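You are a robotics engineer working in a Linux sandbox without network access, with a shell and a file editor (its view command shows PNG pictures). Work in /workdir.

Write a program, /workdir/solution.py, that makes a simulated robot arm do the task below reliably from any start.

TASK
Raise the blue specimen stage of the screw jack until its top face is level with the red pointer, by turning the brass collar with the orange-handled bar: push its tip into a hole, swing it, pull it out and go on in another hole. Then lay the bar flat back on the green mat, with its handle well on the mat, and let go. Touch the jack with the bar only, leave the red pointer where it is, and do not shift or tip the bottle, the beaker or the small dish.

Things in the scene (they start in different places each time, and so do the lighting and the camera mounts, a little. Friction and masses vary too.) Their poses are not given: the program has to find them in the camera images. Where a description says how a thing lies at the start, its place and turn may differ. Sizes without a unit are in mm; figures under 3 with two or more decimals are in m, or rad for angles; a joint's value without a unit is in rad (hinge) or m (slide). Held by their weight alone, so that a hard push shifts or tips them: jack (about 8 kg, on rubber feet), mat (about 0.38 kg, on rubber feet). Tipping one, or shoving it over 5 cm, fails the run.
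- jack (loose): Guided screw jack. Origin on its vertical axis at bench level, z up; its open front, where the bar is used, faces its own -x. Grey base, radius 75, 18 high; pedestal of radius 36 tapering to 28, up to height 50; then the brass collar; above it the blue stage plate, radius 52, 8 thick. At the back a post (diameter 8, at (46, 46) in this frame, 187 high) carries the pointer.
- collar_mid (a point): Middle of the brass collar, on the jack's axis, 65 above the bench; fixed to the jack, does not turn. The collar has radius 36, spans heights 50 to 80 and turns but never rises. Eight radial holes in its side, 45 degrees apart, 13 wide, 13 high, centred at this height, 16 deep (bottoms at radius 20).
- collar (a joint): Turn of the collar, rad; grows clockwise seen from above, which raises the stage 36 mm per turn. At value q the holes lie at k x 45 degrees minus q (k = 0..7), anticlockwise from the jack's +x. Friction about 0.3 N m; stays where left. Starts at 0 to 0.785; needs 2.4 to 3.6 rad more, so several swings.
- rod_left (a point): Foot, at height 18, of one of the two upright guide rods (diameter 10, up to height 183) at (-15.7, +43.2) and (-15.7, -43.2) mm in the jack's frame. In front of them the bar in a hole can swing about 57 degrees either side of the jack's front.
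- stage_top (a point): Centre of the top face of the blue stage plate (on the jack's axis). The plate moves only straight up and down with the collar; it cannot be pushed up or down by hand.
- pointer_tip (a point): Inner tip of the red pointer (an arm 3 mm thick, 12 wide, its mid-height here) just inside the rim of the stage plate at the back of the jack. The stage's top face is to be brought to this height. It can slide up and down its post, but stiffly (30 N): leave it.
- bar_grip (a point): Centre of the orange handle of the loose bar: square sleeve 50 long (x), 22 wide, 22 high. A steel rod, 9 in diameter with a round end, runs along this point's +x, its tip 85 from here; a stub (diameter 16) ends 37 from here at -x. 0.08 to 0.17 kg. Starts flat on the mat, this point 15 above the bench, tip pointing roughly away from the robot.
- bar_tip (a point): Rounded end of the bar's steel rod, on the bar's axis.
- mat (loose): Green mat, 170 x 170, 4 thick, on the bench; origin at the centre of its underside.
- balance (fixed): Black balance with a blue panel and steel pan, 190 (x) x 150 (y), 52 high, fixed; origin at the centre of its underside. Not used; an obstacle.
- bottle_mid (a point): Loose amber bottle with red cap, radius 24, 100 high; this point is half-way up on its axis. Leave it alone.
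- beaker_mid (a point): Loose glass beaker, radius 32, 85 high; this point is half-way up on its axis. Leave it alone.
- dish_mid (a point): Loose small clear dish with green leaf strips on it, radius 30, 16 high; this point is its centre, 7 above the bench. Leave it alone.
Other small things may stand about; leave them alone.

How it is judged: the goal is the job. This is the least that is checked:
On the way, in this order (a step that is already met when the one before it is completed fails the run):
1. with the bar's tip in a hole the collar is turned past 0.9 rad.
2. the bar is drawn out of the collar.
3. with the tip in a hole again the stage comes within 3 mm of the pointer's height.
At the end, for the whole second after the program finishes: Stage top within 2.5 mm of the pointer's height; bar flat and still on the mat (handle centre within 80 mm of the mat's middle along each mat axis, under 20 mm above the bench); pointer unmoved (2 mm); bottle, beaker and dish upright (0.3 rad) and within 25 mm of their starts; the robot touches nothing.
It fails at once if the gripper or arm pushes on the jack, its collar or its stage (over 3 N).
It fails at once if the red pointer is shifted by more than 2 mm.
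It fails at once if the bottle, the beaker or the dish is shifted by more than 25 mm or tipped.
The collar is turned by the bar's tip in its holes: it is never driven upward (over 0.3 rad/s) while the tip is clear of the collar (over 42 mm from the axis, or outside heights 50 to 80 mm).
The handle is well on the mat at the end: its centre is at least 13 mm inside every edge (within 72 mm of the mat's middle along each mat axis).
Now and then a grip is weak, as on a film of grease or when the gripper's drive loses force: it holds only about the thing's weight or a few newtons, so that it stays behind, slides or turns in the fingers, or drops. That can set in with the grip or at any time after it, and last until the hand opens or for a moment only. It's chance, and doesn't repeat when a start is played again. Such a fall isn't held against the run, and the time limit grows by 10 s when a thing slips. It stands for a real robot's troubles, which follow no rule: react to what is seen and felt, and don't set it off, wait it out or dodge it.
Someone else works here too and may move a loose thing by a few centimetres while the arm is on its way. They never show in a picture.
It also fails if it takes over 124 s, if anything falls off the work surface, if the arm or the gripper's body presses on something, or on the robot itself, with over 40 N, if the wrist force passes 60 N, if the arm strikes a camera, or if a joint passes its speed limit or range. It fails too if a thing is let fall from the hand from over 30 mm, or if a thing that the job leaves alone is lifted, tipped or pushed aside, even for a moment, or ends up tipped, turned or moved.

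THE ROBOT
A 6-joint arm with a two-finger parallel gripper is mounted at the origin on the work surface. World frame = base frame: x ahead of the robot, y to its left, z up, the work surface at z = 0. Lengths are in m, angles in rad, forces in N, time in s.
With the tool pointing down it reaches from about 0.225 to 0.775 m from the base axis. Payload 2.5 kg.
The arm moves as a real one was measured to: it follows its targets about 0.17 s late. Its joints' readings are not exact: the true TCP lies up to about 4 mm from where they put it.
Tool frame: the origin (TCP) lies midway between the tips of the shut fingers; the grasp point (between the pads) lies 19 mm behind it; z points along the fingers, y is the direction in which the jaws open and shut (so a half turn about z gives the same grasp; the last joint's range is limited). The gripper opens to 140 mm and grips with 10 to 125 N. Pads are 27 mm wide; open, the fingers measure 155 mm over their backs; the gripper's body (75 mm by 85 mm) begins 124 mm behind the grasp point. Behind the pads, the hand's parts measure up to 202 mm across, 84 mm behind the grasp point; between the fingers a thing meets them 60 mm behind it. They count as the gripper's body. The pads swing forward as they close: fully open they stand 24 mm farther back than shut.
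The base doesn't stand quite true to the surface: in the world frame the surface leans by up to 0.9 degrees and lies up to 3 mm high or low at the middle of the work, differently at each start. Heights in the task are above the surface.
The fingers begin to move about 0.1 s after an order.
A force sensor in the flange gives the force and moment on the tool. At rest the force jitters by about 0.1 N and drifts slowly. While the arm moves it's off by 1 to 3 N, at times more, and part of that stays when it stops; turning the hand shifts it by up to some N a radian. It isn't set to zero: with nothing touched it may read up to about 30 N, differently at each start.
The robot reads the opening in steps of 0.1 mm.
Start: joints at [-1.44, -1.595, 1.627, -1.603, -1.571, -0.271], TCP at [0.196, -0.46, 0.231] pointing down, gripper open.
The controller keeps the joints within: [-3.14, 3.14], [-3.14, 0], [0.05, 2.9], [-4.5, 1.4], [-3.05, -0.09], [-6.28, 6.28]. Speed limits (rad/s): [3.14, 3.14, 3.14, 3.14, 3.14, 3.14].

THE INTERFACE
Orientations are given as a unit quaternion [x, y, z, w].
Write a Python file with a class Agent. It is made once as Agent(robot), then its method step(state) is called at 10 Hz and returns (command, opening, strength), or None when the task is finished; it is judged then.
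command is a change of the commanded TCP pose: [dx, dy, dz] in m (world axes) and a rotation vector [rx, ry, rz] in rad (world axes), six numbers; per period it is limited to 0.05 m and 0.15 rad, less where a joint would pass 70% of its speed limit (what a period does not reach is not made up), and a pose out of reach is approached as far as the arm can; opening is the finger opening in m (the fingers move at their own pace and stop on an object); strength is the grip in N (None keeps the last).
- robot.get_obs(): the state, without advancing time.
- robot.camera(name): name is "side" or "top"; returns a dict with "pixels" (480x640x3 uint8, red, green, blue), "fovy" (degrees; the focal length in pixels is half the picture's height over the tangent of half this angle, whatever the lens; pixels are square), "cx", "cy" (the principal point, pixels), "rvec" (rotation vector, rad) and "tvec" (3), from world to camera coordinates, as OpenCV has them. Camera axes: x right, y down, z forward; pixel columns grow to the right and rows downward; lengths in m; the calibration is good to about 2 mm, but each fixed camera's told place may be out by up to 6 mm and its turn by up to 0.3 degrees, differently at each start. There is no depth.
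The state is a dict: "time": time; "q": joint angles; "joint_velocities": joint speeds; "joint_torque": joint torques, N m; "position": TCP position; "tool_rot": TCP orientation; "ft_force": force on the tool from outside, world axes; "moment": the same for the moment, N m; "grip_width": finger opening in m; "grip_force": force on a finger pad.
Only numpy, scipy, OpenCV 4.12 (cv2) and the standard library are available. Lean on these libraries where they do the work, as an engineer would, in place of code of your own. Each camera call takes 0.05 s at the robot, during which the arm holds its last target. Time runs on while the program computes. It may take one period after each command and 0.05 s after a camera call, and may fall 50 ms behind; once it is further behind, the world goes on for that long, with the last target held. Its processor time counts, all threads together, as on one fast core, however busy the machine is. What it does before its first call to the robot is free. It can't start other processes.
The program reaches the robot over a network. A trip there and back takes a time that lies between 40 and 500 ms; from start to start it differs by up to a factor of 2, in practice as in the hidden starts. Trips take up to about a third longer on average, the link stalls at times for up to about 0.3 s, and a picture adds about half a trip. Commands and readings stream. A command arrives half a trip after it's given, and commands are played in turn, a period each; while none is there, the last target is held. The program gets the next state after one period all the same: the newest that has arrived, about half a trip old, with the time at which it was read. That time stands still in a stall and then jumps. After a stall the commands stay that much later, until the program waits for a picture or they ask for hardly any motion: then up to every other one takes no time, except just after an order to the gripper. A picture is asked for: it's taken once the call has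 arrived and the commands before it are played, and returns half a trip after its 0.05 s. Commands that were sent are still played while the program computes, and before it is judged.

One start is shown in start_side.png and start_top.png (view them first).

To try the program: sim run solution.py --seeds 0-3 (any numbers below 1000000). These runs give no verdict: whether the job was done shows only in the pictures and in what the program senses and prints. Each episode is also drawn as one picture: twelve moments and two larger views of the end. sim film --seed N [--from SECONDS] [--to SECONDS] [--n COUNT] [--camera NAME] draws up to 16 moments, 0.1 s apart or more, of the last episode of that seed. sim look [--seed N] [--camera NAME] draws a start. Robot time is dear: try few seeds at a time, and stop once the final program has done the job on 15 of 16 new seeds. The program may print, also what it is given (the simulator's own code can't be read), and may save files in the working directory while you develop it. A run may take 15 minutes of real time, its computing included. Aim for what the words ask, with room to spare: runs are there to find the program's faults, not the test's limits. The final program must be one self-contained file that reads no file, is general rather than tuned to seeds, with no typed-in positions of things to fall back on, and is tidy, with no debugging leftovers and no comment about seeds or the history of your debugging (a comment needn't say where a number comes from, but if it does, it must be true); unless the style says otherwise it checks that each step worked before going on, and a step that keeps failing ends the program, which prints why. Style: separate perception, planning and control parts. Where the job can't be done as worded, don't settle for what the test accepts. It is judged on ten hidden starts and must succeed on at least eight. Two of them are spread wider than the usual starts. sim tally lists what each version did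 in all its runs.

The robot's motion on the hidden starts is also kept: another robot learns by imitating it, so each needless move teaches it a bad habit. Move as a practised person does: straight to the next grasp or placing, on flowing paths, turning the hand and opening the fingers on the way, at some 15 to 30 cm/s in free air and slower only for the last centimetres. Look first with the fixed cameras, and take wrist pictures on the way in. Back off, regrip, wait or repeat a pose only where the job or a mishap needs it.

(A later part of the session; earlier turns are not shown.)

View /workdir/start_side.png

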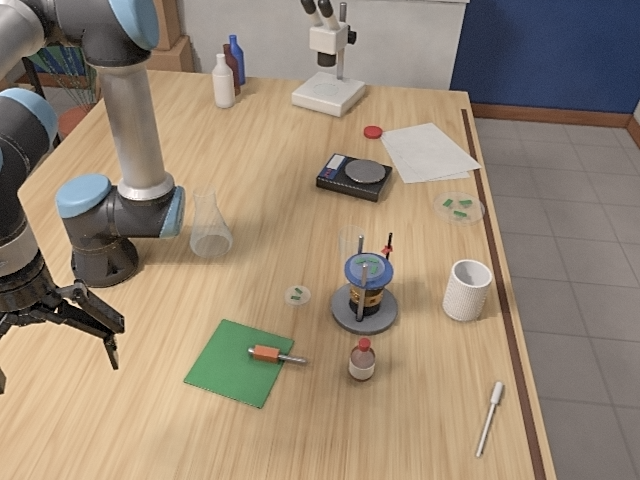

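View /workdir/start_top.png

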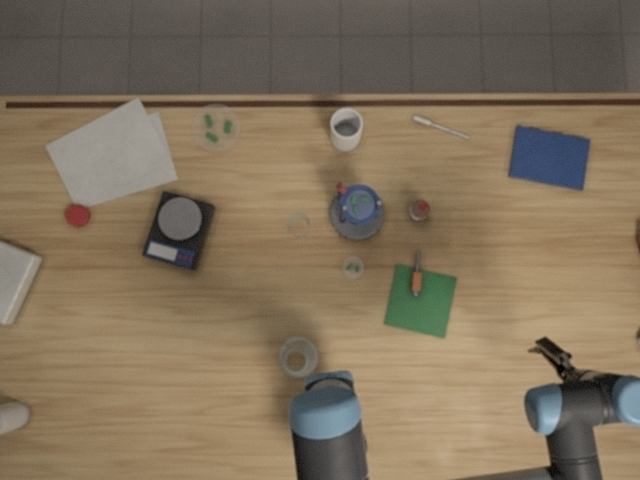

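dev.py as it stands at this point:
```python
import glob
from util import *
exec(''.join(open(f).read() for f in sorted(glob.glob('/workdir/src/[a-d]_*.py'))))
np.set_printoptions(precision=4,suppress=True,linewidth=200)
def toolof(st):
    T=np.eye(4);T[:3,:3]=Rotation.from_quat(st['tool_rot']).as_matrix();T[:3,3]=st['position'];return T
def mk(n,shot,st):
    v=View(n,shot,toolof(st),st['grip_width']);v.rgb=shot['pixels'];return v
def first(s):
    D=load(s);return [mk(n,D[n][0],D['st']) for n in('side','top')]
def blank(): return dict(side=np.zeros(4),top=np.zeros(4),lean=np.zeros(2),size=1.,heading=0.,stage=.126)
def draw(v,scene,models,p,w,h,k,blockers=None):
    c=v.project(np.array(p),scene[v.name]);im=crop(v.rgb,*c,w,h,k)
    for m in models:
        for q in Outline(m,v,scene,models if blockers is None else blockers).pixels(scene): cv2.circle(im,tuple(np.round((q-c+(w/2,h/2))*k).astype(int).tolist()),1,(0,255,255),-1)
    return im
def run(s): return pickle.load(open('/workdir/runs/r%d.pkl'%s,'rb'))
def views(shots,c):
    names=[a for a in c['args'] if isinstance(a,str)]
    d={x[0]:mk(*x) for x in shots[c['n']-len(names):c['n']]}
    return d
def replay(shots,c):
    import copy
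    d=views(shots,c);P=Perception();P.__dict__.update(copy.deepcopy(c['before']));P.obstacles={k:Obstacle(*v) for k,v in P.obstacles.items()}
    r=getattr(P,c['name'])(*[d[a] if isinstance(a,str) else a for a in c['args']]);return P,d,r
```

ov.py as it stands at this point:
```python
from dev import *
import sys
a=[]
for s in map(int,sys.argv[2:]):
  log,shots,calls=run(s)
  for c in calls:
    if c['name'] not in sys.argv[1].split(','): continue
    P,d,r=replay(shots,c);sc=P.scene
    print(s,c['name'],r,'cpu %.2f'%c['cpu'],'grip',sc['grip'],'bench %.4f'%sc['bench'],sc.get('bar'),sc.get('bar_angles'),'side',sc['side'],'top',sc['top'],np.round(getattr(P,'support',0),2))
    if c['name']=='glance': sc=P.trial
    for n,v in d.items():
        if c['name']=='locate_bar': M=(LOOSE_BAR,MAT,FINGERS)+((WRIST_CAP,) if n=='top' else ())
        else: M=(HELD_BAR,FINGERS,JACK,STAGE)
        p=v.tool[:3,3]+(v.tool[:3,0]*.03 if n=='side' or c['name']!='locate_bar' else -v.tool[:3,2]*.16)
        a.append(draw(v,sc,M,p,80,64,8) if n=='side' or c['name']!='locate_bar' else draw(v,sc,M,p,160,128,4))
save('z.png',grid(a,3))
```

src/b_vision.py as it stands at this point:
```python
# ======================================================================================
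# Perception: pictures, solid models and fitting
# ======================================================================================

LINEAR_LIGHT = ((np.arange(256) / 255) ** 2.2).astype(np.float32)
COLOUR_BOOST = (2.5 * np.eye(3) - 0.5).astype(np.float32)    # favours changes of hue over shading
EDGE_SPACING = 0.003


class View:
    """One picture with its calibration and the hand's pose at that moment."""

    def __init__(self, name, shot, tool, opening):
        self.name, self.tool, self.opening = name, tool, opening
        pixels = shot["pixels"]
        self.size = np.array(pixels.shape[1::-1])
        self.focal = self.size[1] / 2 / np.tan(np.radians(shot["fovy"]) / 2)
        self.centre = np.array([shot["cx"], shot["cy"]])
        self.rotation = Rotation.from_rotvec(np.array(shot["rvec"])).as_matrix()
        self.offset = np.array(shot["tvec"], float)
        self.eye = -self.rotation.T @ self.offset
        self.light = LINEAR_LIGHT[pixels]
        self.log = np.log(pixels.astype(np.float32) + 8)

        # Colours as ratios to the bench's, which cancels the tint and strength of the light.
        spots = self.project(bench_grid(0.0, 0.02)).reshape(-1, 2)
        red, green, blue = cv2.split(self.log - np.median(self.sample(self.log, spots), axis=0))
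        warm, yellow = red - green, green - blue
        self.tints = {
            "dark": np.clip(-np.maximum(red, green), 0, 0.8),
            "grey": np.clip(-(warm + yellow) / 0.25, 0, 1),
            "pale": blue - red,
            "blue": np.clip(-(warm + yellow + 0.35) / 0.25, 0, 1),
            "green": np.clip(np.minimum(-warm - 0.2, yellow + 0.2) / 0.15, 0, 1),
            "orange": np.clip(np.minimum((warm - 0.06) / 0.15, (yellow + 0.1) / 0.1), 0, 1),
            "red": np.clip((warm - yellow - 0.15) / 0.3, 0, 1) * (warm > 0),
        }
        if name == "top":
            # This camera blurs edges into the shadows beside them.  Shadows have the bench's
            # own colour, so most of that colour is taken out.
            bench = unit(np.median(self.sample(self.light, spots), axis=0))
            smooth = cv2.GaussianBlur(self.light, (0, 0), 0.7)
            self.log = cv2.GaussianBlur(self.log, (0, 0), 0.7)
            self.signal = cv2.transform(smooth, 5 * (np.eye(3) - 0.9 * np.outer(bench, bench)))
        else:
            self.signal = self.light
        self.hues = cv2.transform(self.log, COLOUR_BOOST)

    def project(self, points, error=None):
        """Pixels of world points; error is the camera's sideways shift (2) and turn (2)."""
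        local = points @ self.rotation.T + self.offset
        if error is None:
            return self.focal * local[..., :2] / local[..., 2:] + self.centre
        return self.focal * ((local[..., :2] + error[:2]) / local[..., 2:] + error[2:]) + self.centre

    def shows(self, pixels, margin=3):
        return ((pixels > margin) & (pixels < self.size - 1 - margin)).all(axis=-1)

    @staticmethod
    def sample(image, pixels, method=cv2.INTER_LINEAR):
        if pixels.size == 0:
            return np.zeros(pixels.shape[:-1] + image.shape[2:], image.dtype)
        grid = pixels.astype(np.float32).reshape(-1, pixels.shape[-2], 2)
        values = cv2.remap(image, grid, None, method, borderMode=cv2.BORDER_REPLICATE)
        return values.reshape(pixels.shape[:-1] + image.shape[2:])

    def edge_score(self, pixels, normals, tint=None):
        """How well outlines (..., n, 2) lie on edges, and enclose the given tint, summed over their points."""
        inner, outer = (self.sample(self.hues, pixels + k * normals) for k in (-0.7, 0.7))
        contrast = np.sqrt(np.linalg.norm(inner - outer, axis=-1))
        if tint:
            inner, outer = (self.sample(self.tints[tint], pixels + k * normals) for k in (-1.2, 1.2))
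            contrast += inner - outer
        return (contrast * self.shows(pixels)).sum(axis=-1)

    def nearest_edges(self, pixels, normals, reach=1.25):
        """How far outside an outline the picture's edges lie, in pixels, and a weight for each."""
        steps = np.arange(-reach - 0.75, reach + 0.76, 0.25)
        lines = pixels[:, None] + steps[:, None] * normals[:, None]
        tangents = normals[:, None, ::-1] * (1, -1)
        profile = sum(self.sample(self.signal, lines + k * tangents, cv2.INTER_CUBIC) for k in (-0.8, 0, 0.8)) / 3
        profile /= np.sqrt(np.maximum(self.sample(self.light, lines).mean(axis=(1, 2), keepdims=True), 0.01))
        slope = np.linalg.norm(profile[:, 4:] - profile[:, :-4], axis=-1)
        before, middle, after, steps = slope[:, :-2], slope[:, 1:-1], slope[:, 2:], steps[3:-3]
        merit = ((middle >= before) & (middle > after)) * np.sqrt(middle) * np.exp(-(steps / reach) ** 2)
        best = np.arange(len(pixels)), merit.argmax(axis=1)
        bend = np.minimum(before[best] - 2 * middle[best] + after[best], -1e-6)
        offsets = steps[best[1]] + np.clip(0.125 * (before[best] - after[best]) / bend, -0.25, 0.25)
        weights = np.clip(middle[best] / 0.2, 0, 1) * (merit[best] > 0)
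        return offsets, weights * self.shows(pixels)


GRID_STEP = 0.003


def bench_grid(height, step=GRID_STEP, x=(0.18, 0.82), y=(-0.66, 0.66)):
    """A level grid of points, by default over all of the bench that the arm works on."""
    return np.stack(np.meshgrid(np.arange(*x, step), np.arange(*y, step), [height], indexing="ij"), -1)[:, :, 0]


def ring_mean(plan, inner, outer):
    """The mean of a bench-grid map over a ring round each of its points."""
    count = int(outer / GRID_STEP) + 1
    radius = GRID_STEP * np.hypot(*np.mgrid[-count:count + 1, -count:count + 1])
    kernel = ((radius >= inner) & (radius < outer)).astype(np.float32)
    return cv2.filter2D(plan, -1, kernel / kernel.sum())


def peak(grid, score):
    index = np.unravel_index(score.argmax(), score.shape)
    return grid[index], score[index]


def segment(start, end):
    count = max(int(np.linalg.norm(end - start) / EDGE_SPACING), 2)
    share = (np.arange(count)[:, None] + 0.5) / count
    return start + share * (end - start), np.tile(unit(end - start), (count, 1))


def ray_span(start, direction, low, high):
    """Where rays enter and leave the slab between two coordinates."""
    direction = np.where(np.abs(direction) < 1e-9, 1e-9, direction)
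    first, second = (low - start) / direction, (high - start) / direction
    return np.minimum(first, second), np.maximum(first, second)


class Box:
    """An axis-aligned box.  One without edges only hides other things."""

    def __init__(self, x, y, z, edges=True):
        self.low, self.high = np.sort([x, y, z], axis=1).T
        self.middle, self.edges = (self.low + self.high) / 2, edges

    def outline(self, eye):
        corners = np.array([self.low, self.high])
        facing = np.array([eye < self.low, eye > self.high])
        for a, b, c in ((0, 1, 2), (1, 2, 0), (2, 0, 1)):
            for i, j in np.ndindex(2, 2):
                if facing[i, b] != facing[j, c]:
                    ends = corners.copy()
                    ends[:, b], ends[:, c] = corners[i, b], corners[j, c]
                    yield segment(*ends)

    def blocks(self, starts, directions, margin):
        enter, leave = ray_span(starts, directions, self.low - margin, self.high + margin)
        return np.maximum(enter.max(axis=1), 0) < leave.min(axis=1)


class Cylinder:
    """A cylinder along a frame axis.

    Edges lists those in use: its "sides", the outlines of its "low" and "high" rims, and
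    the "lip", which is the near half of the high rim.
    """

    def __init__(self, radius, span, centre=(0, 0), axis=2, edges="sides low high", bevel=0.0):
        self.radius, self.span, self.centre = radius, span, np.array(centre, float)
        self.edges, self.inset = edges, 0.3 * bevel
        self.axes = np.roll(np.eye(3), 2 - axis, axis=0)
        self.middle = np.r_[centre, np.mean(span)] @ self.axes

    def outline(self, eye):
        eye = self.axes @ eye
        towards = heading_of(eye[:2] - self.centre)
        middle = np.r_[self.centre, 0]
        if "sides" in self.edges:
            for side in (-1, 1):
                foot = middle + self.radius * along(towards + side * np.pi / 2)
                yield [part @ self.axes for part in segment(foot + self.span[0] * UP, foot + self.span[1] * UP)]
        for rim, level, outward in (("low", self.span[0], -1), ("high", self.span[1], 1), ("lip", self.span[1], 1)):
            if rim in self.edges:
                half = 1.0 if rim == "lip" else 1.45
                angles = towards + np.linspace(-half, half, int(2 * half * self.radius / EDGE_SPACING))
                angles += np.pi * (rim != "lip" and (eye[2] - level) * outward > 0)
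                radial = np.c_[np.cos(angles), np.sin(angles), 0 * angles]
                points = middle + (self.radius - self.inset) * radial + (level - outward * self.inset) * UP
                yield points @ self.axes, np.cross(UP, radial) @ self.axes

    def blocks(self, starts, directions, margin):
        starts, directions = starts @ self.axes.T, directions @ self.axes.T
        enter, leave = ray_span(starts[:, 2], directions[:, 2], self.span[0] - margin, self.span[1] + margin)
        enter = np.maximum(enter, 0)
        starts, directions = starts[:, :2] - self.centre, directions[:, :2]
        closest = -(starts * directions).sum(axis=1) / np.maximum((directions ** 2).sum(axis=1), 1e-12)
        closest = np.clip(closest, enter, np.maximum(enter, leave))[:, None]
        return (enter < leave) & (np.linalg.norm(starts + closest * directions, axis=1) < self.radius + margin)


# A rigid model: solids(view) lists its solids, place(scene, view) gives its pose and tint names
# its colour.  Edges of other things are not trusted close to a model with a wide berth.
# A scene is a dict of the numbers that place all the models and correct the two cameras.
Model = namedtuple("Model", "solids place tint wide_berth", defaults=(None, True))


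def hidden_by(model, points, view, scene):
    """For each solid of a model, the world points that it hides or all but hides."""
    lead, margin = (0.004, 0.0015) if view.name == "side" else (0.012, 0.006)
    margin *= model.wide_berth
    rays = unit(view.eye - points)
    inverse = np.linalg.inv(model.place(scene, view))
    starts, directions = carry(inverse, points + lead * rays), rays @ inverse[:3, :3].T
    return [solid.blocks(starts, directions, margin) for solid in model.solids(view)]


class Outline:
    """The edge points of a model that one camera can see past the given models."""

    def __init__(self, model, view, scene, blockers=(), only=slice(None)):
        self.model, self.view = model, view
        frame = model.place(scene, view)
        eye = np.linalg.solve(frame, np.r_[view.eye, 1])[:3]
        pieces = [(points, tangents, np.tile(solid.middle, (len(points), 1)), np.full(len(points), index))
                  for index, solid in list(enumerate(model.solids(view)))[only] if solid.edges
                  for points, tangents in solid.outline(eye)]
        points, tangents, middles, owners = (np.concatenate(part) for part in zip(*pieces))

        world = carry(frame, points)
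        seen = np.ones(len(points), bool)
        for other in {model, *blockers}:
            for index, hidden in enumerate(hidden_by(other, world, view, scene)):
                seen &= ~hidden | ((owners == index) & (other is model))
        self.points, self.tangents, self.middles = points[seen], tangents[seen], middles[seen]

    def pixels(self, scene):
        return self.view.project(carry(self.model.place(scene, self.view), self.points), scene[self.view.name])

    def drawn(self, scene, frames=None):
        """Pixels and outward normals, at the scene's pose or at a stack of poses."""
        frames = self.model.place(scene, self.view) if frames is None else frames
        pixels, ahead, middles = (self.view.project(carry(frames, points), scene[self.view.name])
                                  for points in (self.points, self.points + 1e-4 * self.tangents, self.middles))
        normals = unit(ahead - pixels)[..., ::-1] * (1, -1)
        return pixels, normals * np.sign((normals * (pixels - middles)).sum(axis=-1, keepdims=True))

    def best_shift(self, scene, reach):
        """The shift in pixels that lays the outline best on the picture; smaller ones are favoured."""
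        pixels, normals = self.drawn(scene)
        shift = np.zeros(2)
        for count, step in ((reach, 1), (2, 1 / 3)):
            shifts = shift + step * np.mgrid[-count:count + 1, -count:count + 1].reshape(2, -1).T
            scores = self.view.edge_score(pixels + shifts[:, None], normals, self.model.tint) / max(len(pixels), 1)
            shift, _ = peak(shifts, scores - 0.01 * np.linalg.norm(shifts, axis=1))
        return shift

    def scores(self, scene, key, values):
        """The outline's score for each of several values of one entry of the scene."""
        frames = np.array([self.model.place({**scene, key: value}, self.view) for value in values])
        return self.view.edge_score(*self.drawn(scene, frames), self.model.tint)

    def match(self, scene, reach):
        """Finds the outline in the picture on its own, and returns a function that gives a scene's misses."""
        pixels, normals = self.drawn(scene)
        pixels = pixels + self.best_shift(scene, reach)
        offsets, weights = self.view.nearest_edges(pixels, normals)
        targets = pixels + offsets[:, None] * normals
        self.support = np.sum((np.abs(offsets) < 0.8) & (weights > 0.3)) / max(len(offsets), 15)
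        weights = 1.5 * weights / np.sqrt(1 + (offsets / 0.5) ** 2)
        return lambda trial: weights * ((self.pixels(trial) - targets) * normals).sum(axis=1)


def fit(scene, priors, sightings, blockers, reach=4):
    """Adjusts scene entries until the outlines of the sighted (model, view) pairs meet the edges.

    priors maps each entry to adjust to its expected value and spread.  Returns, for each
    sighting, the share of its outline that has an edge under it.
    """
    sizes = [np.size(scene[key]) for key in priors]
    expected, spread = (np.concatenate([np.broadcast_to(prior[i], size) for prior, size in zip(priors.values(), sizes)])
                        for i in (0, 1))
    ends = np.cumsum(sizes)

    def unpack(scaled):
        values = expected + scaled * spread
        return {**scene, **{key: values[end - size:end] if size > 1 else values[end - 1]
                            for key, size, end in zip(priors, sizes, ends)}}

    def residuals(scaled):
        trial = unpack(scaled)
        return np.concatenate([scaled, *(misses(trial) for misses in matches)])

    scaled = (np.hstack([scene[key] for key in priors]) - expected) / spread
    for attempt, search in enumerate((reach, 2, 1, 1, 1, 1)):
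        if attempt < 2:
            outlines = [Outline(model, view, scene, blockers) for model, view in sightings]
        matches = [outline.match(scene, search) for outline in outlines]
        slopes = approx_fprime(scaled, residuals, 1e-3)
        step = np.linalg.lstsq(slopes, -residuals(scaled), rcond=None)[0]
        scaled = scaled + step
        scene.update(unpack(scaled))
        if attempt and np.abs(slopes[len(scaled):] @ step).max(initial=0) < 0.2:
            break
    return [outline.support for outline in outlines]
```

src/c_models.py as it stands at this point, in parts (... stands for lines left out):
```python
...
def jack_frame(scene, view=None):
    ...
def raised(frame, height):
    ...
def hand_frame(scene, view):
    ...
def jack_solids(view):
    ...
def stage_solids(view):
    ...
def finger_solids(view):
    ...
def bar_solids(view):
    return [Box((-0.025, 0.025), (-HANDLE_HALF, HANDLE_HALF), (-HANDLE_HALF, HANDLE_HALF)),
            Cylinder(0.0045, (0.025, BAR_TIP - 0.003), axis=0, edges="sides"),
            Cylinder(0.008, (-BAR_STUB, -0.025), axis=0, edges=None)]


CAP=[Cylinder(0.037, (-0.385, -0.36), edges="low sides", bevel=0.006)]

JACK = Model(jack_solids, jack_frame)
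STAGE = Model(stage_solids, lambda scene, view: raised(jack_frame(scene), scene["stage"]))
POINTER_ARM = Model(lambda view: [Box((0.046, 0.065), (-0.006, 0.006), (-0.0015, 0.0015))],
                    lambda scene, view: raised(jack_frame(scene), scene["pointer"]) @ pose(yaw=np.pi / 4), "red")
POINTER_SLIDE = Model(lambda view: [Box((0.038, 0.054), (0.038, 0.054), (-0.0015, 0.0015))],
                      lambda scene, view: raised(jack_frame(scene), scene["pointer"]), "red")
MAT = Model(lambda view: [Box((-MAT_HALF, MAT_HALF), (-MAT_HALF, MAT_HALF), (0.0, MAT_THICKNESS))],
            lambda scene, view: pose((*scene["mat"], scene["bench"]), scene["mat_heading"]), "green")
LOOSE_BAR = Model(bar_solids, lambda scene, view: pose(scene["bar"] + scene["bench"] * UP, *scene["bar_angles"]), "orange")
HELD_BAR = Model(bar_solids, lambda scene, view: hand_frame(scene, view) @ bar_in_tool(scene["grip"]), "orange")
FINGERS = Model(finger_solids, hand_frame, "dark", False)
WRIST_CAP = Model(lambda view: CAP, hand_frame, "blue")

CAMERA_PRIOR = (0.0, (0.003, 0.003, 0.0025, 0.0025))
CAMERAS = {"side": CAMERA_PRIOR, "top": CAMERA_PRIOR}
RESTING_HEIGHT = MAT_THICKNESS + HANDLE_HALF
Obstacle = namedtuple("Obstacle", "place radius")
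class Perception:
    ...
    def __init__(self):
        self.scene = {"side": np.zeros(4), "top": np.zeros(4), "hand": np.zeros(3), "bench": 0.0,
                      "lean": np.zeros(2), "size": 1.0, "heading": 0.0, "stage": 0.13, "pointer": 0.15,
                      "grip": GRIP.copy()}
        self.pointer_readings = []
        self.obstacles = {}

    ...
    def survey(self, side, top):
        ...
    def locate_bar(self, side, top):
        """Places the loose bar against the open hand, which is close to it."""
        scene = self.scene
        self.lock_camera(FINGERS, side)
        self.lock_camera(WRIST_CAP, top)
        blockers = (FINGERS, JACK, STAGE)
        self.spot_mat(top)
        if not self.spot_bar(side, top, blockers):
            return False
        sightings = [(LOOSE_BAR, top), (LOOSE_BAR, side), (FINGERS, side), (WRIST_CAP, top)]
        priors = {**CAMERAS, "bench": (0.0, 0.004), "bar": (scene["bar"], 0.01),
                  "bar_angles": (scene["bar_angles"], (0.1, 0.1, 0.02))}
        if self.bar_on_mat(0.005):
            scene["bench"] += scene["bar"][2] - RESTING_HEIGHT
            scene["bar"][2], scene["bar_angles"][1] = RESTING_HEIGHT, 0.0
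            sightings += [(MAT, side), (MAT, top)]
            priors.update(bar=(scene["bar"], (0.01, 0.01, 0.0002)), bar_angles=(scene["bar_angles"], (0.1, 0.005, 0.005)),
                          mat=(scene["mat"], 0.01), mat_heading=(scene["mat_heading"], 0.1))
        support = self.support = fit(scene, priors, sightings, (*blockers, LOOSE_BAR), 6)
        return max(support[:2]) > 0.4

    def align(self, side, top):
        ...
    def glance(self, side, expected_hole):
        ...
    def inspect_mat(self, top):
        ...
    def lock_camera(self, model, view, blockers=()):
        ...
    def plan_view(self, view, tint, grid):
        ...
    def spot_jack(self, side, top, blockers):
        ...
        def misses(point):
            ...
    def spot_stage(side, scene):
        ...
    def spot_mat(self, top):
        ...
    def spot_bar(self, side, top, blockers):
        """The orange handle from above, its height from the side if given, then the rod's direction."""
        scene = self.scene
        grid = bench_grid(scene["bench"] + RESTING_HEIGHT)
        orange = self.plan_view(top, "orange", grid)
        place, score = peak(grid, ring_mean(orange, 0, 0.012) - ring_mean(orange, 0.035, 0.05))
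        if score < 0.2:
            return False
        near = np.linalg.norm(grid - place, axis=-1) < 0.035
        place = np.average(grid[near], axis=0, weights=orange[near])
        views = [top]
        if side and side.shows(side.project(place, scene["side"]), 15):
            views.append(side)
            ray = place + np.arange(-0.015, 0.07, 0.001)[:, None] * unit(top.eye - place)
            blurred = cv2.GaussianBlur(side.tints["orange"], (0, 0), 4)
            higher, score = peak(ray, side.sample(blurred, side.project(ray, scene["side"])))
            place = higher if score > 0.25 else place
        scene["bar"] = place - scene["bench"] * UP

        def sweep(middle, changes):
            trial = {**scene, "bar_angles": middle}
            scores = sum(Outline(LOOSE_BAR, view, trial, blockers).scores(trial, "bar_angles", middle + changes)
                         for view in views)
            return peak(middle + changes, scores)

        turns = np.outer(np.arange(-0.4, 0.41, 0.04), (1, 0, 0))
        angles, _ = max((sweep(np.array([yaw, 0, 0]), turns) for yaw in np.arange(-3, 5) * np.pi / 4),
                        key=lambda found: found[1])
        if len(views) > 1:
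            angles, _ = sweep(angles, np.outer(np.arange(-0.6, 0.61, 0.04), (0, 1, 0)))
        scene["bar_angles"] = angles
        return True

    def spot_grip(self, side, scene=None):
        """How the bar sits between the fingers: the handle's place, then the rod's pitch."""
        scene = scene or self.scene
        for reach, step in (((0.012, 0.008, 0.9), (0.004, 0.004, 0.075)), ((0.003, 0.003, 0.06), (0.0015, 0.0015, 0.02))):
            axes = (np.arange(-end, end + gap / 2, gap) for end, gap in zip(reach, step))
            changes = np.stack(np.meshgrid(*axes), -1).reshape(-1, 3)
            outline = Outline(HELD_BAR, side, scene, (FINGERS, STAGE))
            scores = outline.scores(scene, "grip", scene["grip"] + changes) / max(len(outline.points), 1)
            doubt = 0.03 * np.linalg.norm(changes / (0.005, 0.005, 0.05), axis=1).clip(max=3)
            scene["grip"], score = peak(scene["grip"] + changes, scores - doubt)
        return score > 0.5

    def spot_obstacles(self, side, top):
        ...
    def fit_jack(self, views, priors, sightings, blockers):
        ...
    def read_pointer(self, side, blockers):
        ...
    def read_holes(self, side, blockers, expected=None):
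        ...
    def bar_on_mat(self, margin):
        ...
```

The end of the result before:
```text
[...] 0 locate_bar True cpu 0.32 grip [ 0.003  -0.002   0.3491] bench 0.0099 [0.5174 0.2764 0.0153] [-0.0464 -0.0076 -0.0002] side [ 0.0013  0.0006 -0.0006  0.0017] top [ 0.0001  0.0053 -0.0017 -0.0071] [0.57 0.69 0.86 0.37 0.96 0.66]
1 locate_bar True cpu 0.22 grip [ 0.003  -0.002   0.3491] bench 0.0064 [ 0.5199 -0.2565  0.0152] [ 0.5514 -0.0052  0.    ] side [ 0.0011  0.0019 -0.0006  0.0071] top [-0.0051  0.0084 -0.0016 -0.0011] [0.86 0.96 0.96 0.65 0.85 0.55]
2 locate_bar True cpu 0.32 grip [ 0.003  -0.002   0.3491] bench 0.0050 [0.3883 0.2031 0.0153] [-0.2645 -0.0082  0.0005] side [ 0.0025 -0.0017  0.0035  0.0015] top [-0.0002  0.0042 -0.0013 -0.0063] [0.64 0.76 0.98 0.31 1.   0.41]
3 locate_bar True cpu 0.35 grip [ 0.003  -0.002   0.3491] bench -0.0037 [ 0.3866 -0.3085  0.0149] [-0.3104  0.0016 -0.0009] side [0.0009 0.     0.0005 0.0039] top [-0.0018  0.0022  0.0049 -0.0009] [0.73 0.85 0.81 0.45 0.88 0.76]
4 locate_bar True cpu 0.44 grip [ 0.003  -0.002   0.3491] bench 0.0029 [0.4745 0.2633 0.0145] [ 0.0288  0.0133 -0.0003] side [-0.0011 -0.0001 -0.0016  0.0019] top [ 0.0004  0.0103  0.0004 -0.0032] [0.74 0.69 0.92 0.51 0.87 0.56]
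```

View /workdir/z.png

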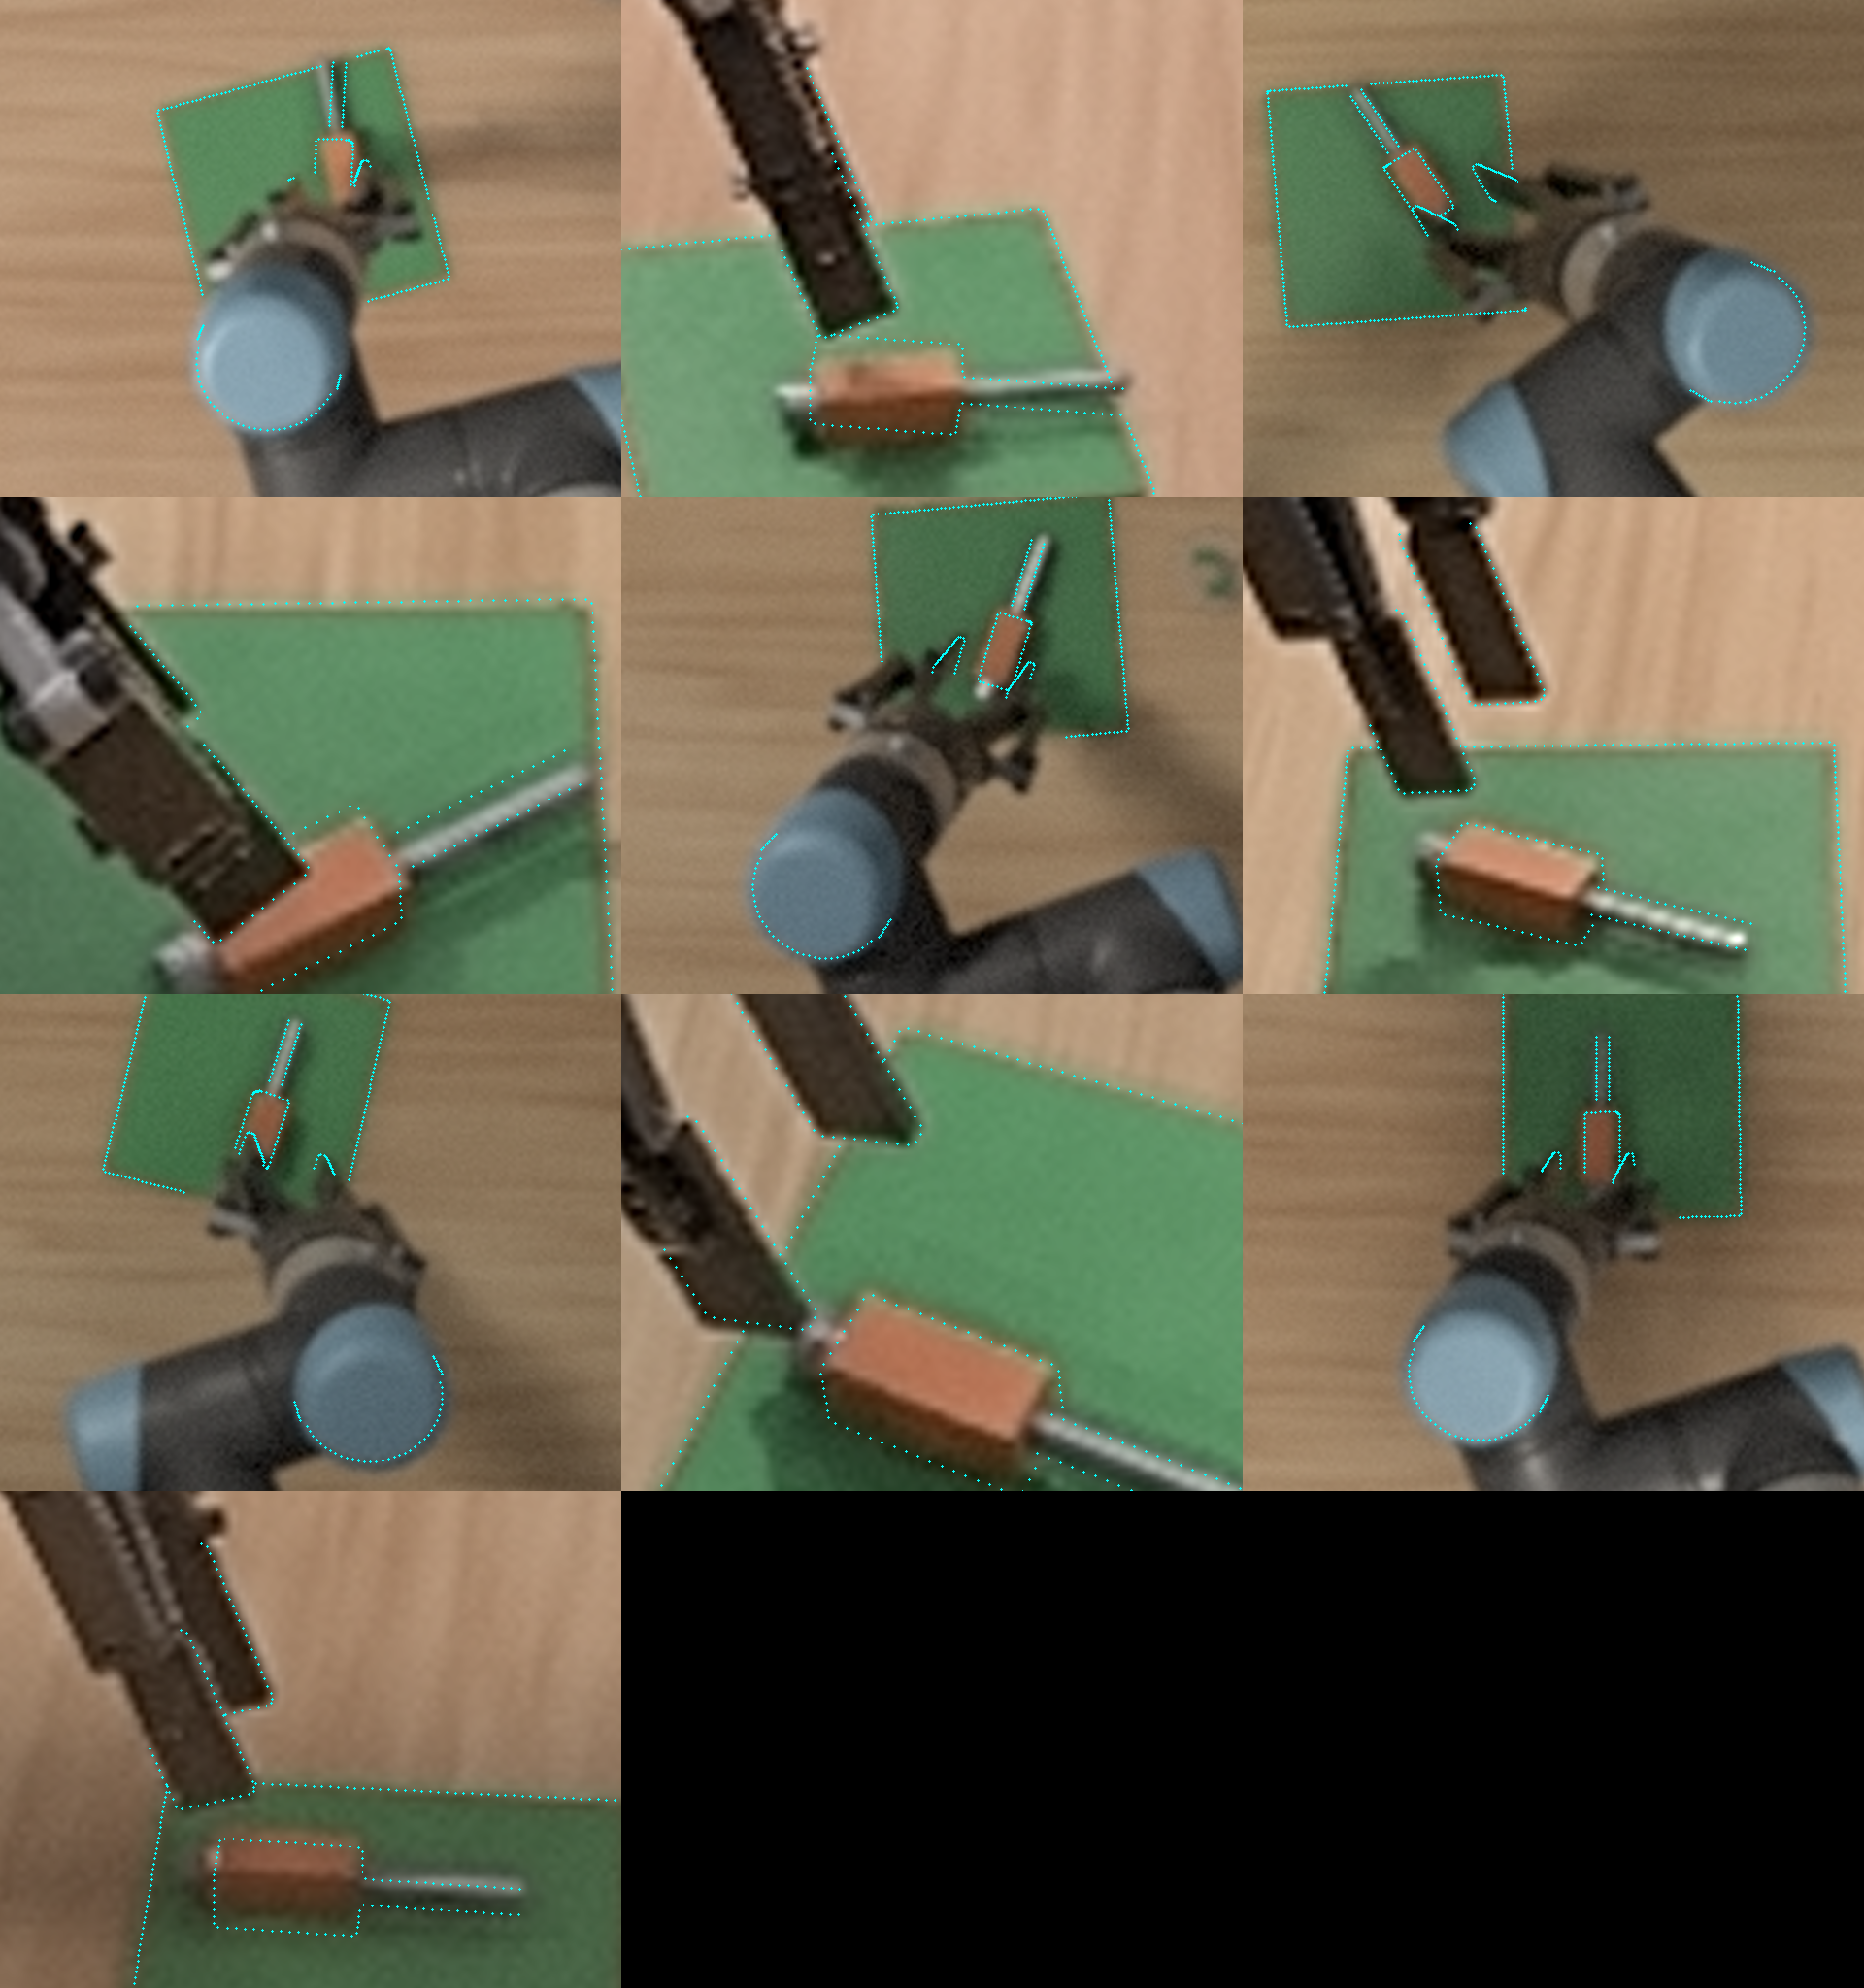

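```bash
cd /workdir; python3 - <<'E'
s=open('src/b_vision.py').read()
s=s.replace('''                if facing[i, b] != facing[j, c]:''','''                if facing[i, b] != facing[j, c] and abs(unit(eye - self.middle)[a]) < 0.9:''')
open('src/b_vision.py','w').write(s)
s=open('src/c_models.py').read()
i=s.index("        def sweep(middle");j=s.index("    def spot_grip")
s=s[:i]+'''        def trial(angles):
            """The score of a direction of the bar, each camera taking the handle where it sees it."""
            turned = {**scene, "bar_angles": angles}
            outlines = (Outline(LOOSE_BAR, view, turned, blockers) for view in views)
            return sum(outline.score_at(turned, outline.best_shift(turned, 3)) for outline in outlines)

        near = grid[near][:, :2] - place[:2]
        yaws = heading_of(np.linalg.eigh(np.cov(near.T, aweights=orange[close]))[1][:, 1]) + np.array([0, np.pi])
        options = [np.array([yaw, 0, 0]) for yaw in (*yaws, scene["bar_angles"][0])]
        angles = max(options, key=trial)
        for axis, count in ((0, 2), (1, 5 * (len(views) - 1))):
            angles = max((angles + 0.1 * k * np.eye(3)[axis] for k in range(-count, count + 1)), key=trial)
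        scene["bar_angles"] = angles
        return True

'''+s[j:]
s=s.replace('''        near = np.linalg.norm(grid - place, axis=-1) < 0.035
        place = np.average(grid[near], axis=0, weights=orange[near])
''','''        near = np.linalg.norm(grid - place, axis=-1) < 0.035
        place = np.average(grid[near], axis=0, weights=orange[near])
        axis = heading_of(np.linalg.eigh(np.cov(grid[near, :2].T, aweights=orange[near]))[1][:, 1])
''').replace('''        near = grid[near][:, :2] - place[:2]
        yaws = heading_of(np.linalg.eigh(np.cov(near.T, aweights=orange[close]))[1][:, 1]) + np.array([0, np.pi])
        options = [np.array([yaw, 0, 0]) for yaw in (*yaws, scene["bar_angles"][0])]
        angles = max(options, key=trial)
        for axis, count in ((0, 2), (1, 5 * (len(views) - 1))):
            angles = max((angles + 0.1 * k * np.eye(3)[axis] for k''','''        angles = max((np.array([wrap(yaw), 0, 0]) for yaw in (axis, axis + np.pi, scene["bar_angles"][0])), key=trial)
        for turn, count in (((0.08, 0, 0), 2), ((0, 0.12, 0), 4 * (len(views) > 1 and not self.bar_on_mat(0.005)))):
            angles = max((angles + k * np.array(turn) for k''')
s=s.replace('"grip": GRIP.copy()}','"grip": GRIP.copy(), "bar_angles": np.zeros(3)}')
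open('src/c_models.py','w').write(s)
s=open('src/b_vision.py').read()
s=s.replace('''    def scores(self''','''    def score_at(self, scene, shift):
        pixels, normals = self.drawn(scene)
        return self.view.edge_score(pixels + shift, normals, self.model.tint)

    def scores(self''')
open('src/b_vision.py','w').write(s)
E
cat > t17.py <<'E'
from dev import *
R={}
for s in range(16):
    side,top=first(s);P=Perception();P.survey(side,top);sc=P.scene;y0=sc['bar_angles'][0]
    sc['bench']=sc['collar'][2]-.065
    q=fit(sc,{**CAMERAS,'bench':(0,.004),'bar':(sc['bar'],(.01,.01,.0002)),'bar_angles':(sc['bar_angles'],(.1,.005,.005)),'mat':(sc['mat'],.01),'mat_heading':(sc['mat_heading'],.1)},[(m,v) for m in(MAT,LOOSE_BAR) for v in(side,top)],(LOOSE_BAR,JACK,STAGE),8)
    print(s,'%.2f %.2f'%(y0,sc['bar_angles'][0]),np.round(q,2))
    for v in(side,top):
      for mn,m,i in(('mat',MAT,0),('handle',LOOSE_BAR,0),('rod',LOOSE_BAR,1)):
            o=Outline(m,v,sc,(LOOSE_BAR,),slice(i,i+1));p,n=o.drawn(sc)
            r,w=v.nearest_edges(p,n,1.75)
            for nm,k in(('up',n[:,1]<-.7),('dn',n[:,1]>.7),('l',n[:,0]<-.7),('r',n[:,0]>.7)):
                k=k&(w>.3)
                if k.sum()>4:R.setdefault((v.name,mn,nm),[]).append(np.median(r[k]))
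for k in sorted(R):print(k,len(R[k]),np.round(np.median(R[k]),2),np.round(np.std(R[k]),2))
E
python3 t17.py
```

```text
0 0.22 0.17 [0.97 0.8  0.64 0.79]
1 0.55 0.56 [0.96 0.71 0.87 0.86]
2 -0.32 -0.27 [0.99 0.54 0.71 0.69]
3 -0.31 -0.31 [0.64 0.79 0.9  0.91]
4 0.09 0.03 [0.93 0.79 0.65 0.81]
5 0.53 0.57 [0.86 0.8  0.6  0.72]
6 -0.16 -0.14 [0.95 0.7  0.74 0.8 ]
7 0.22 0.24 [0.65 0.66 0.68 0.76]
8 0.61 0.58 [0.74 0.86 0.63 0.81]
9 -0.10 -0.14 [0.46 0.84 0.36 0.67]
10 0.00 -0.03 [0.31 0.74 0.59 0.86]
11 0.00 0.01 [0.94 0.76 0.75 0.61]
12 -0.57 -0.63 [0.84 0.75 0.74 0.91]
13 0.54 0.56 [0.96 0.48 0.58 0.78]
14 1.20 1.20 [0.81 0.72 0.64 0.53]
15 0.49 0.51 [0.5  0.52 0.64 0.69]
('side', 'handle', 'dn') 14 -0.11 0.59
('side', 'handle', 'l') 11 -0.01 0.36
('side', 'handle', 'r') 15 0.17 0.46
('side', 'handle', 'up') 16 0.1 0.64
('side', 'mat', 'dn') 12 -0.1 0.15
('side', 'mat', 'l') 16 0.09 0.14
('side', 'mat', 'r') 16 0.08 0.25
('side', 'mat', 'up') 16 -0.11 0.44
('side', 'rod', 'dn') 15 -0.43 0.51
('side', 'rod', 'l') 1 0.02 0.0
('side', 'rod', 'r') 1 0.1 0.0
('side', 'rod', 'up') 15 -0.45 0.42
('top', 'handle', 'dn') 4 -0.28 0.49
('top', 'handle', 'l') 15 -0.1 0.43
('top', 'handle', 'r') 15 -0.51 0.62
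('top', 'handle', 'up') 11 -0.25 0.33
('top', 'mat', 'dn') 16 -0.01 0.45
('top', 'mat', 'l') 16 0.04 0.67
('top', 'mat', 'r') 16 -0.08 0.37
('top', 'mat', 'up') 16 0.13 0.57
('top', 'rod', 'dn') 1 0.97 0.0
('top', 'rod', 'l') 15 -0.44 0.43
('top', 'rod', 'r') 15 -0.15 0.49
('top', 'rod', 'up') 1 -0.15 0.0
```

```bash
cd /workdir; python3 - <<'E'
s=open('src/b_vision.py').read()
i=s.index("        steps = np.arange(-reach - 0.75");j=s.index("        before, middle, after, steps")
s=s[:i]+'''        half, taps = (2, (-1, 0, 1)) if self.name == "side" else (5, (-2.25, -0.75, 0.75, 2.25))
        steps = 0.25 * np.arange(-4 * reach - half - 1, 4 * reach + half + 2)
        lines = pixels[:, None] + steps[:, None] * normals[:, None]
        tangents = normals[:, None, ::-1] * (1, -1)
        profile = np.mean([self.sample(self.signal, lines + k * tangents, cv2.INTER_CUBIC) for k in taps], axis=0)
        profile /= np.sqrt(np.maximum(self.sample(self.light, lines).mean(axis=(1, 2), keepdims=True), 0.01))
        slope = np.linalg.norm(profile[:, 2 * half:] - profile[:, :-2 * half], axis=-1)
'''+s[j:]
s=s.replace("steps[3:-3]","steps[half + 1:-half - 1]").replace("reach=1.25):","reach=1.5):")
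s=s.replace("for k in (-0.7, 0.7))","for k in (-span, span))").replace('''        inner, outer = (self.sample(self.hues''','''        span = 0.7 if self.name == "side" else 1.2
        inner, outer = (self.sample(self.hues''')
open('src/b_vision.py','w').write(s)
s=open('src/c_models.py').read()
s=s.replace('''pose((*scene["mat"], scene["bench"]), scene["mat_heading"]), "green")''','''pose((*scene["mat"], scene["bench"]), 0.0, *scene["lean"]) @ pose(yaw=scene["mat_heading"]),
            "green")''')
s=s.replace("mat=(scene[\"mat\"], 0.01),","lean=(0.0, 0.007), mat=(scene[\"mat\"], 0.01),")
s=s.replace("Cylinder(0.0045, (0.025","Cylinder(0.004, (0.025")
open('src/c_models.py','w').write(s)
E
sed -i "s/'bench':(0,.004),/'bench':(0,.004),'lean':(0,.007),/" t17.py; python3 t17.py; python3 ov.py align 1 2 3 4
```

View /workdir/z.png

```text
0 0.22 0.21 [0.97 0.84 0.63 0.57]
1 0.56 0.54 [0.95 0.99 0.69 0.82]
2 -0.32 -0.29 [1.   0.94 0.65 0.74]
3 -0.31 -0.32 [0.94 0.89 0.71 0.8 ]
4 0.10 0.03 [0.92 1.   0.73 0.88]
5 0.53 0.57 [0.88 0.87 0.36 0.8 ]
6 -0.16 -0.14 [1.   0.88 0.83 0.75]
7 0.23 0.26 [0.61 1.   0.65 0.64]
8 0.61 0.55 [0.75 0.82 0.8  0.36]
9 -0.10 -0.09 [0.47 1.   0.39 0.93]
10 0.16 0.11 [0.31 0.81 0.54 0.82]
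11 0.00 -0.01 [0.93 0.96 0.84 0.68]
12 -0.57 -0.62 [0.84 0.88 0.77 0.77]
13 0.54 0.58 [0.96 0.48 0.54 0.78]
14 1.20 1.17 [0.86 0.97 0.64 0.29]
15 0.64 0.60 [0.54 0.62 0.66 0.61]
('side', 'handle', 'dn') 14 -0.11 0.55
('side', 'handle', 'l') 12 0.02 0.47
('side', 'handle', 'r') 14 -0.09 0.36
('side', 'handle', 'up') 16 0.14 0.61
('side', 'mat', 'dn') 12 -0.1 0.16
('side', 'mat', 'l') 16 0.07 0.13
('side', 'mat', 'r') 16 0.07 0.22
('side', 'mat', 'up') 16 -0.01 0.34
('side', 'rod', 'dn') 15 -0.88 0.55
('side', 'rod', 'l') 1 -0.37 0.0
('side', 'rod', 'r') 1 0.21 0.0
('side', 'rod', 'up') 15 -0.41 0.38
('top', 'handle', 'dn') 6 -0.11 0.73
('top', 'handle', 'l') 15 -0.49 0.75
('top', 'handle', 'r') 16 -0.75 0.74
('top', 'handle', 'up') 12 -0.03 0.42
('top', 'mat', 'dn') 15 -0.1 0.19
('top', 'mat', 'l') 16 -0.09 0.47
('top', 'mat', 'r') 16 -0.08 0.2
('top', 'mat', 'up') 16 0.02 0.42
('top', 'rod', 'dn') 1 1.38 0.0
('top', 'rod', 'l') 15 -0.03 0.39
('top', 'rod', 'r') 15 0.16 0.66
('top', 'rod', 'up') 1 0.01 0.0
1 align True cpu 0.52 grip [ 0.0085 -0.0084  0.417 ] bench -0.0014 [ 0.5291 -0.2575  0.0112] [ 0.5393 -0.0147 -0.0065] side [ 0.0018  0.0023 -0.0005  0.0026] top [-0.0013  0.0031 -0.0033  0.0008] [0.83 0.27 0.84]
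2 align True cpu 0.45 grip [ 0.0027 -0.0012  0.3671] bench 0.0039 [0.3882 0.204  0.0151] [-0.3414 -0.003   0.0011] side [0.0029 0.0007 0.0012 0.0004] top [ 0.0019 -0.0015 -0.0017 -0.0039] [0.9  0.8  0.76]
3 align True cpu 0.50 grip [0.0052 0.0058 0.3633] bench 0.0010 [ 0.3893 -0.3116  0.0151] [-0.2383 -0.0034  0.0004] side [-0.0013  0.0023  0.003   0.0022] top [ 0.0042 -0.0022  0.0032  0.0017] [0.97 0.77 0.98]
4 align True cpu 1.17 grip [ 0.0007 -0.0029  0.3777] bench 0.0029 [0.4705 0.2675 0.015 ] [0.0034 0.0008 0.0005] side [-0.0015  0.0027 -0.003   0.0011] top [0.0014 0.004  0.0014 0.0014] [0.89 0.43 0.82]
```

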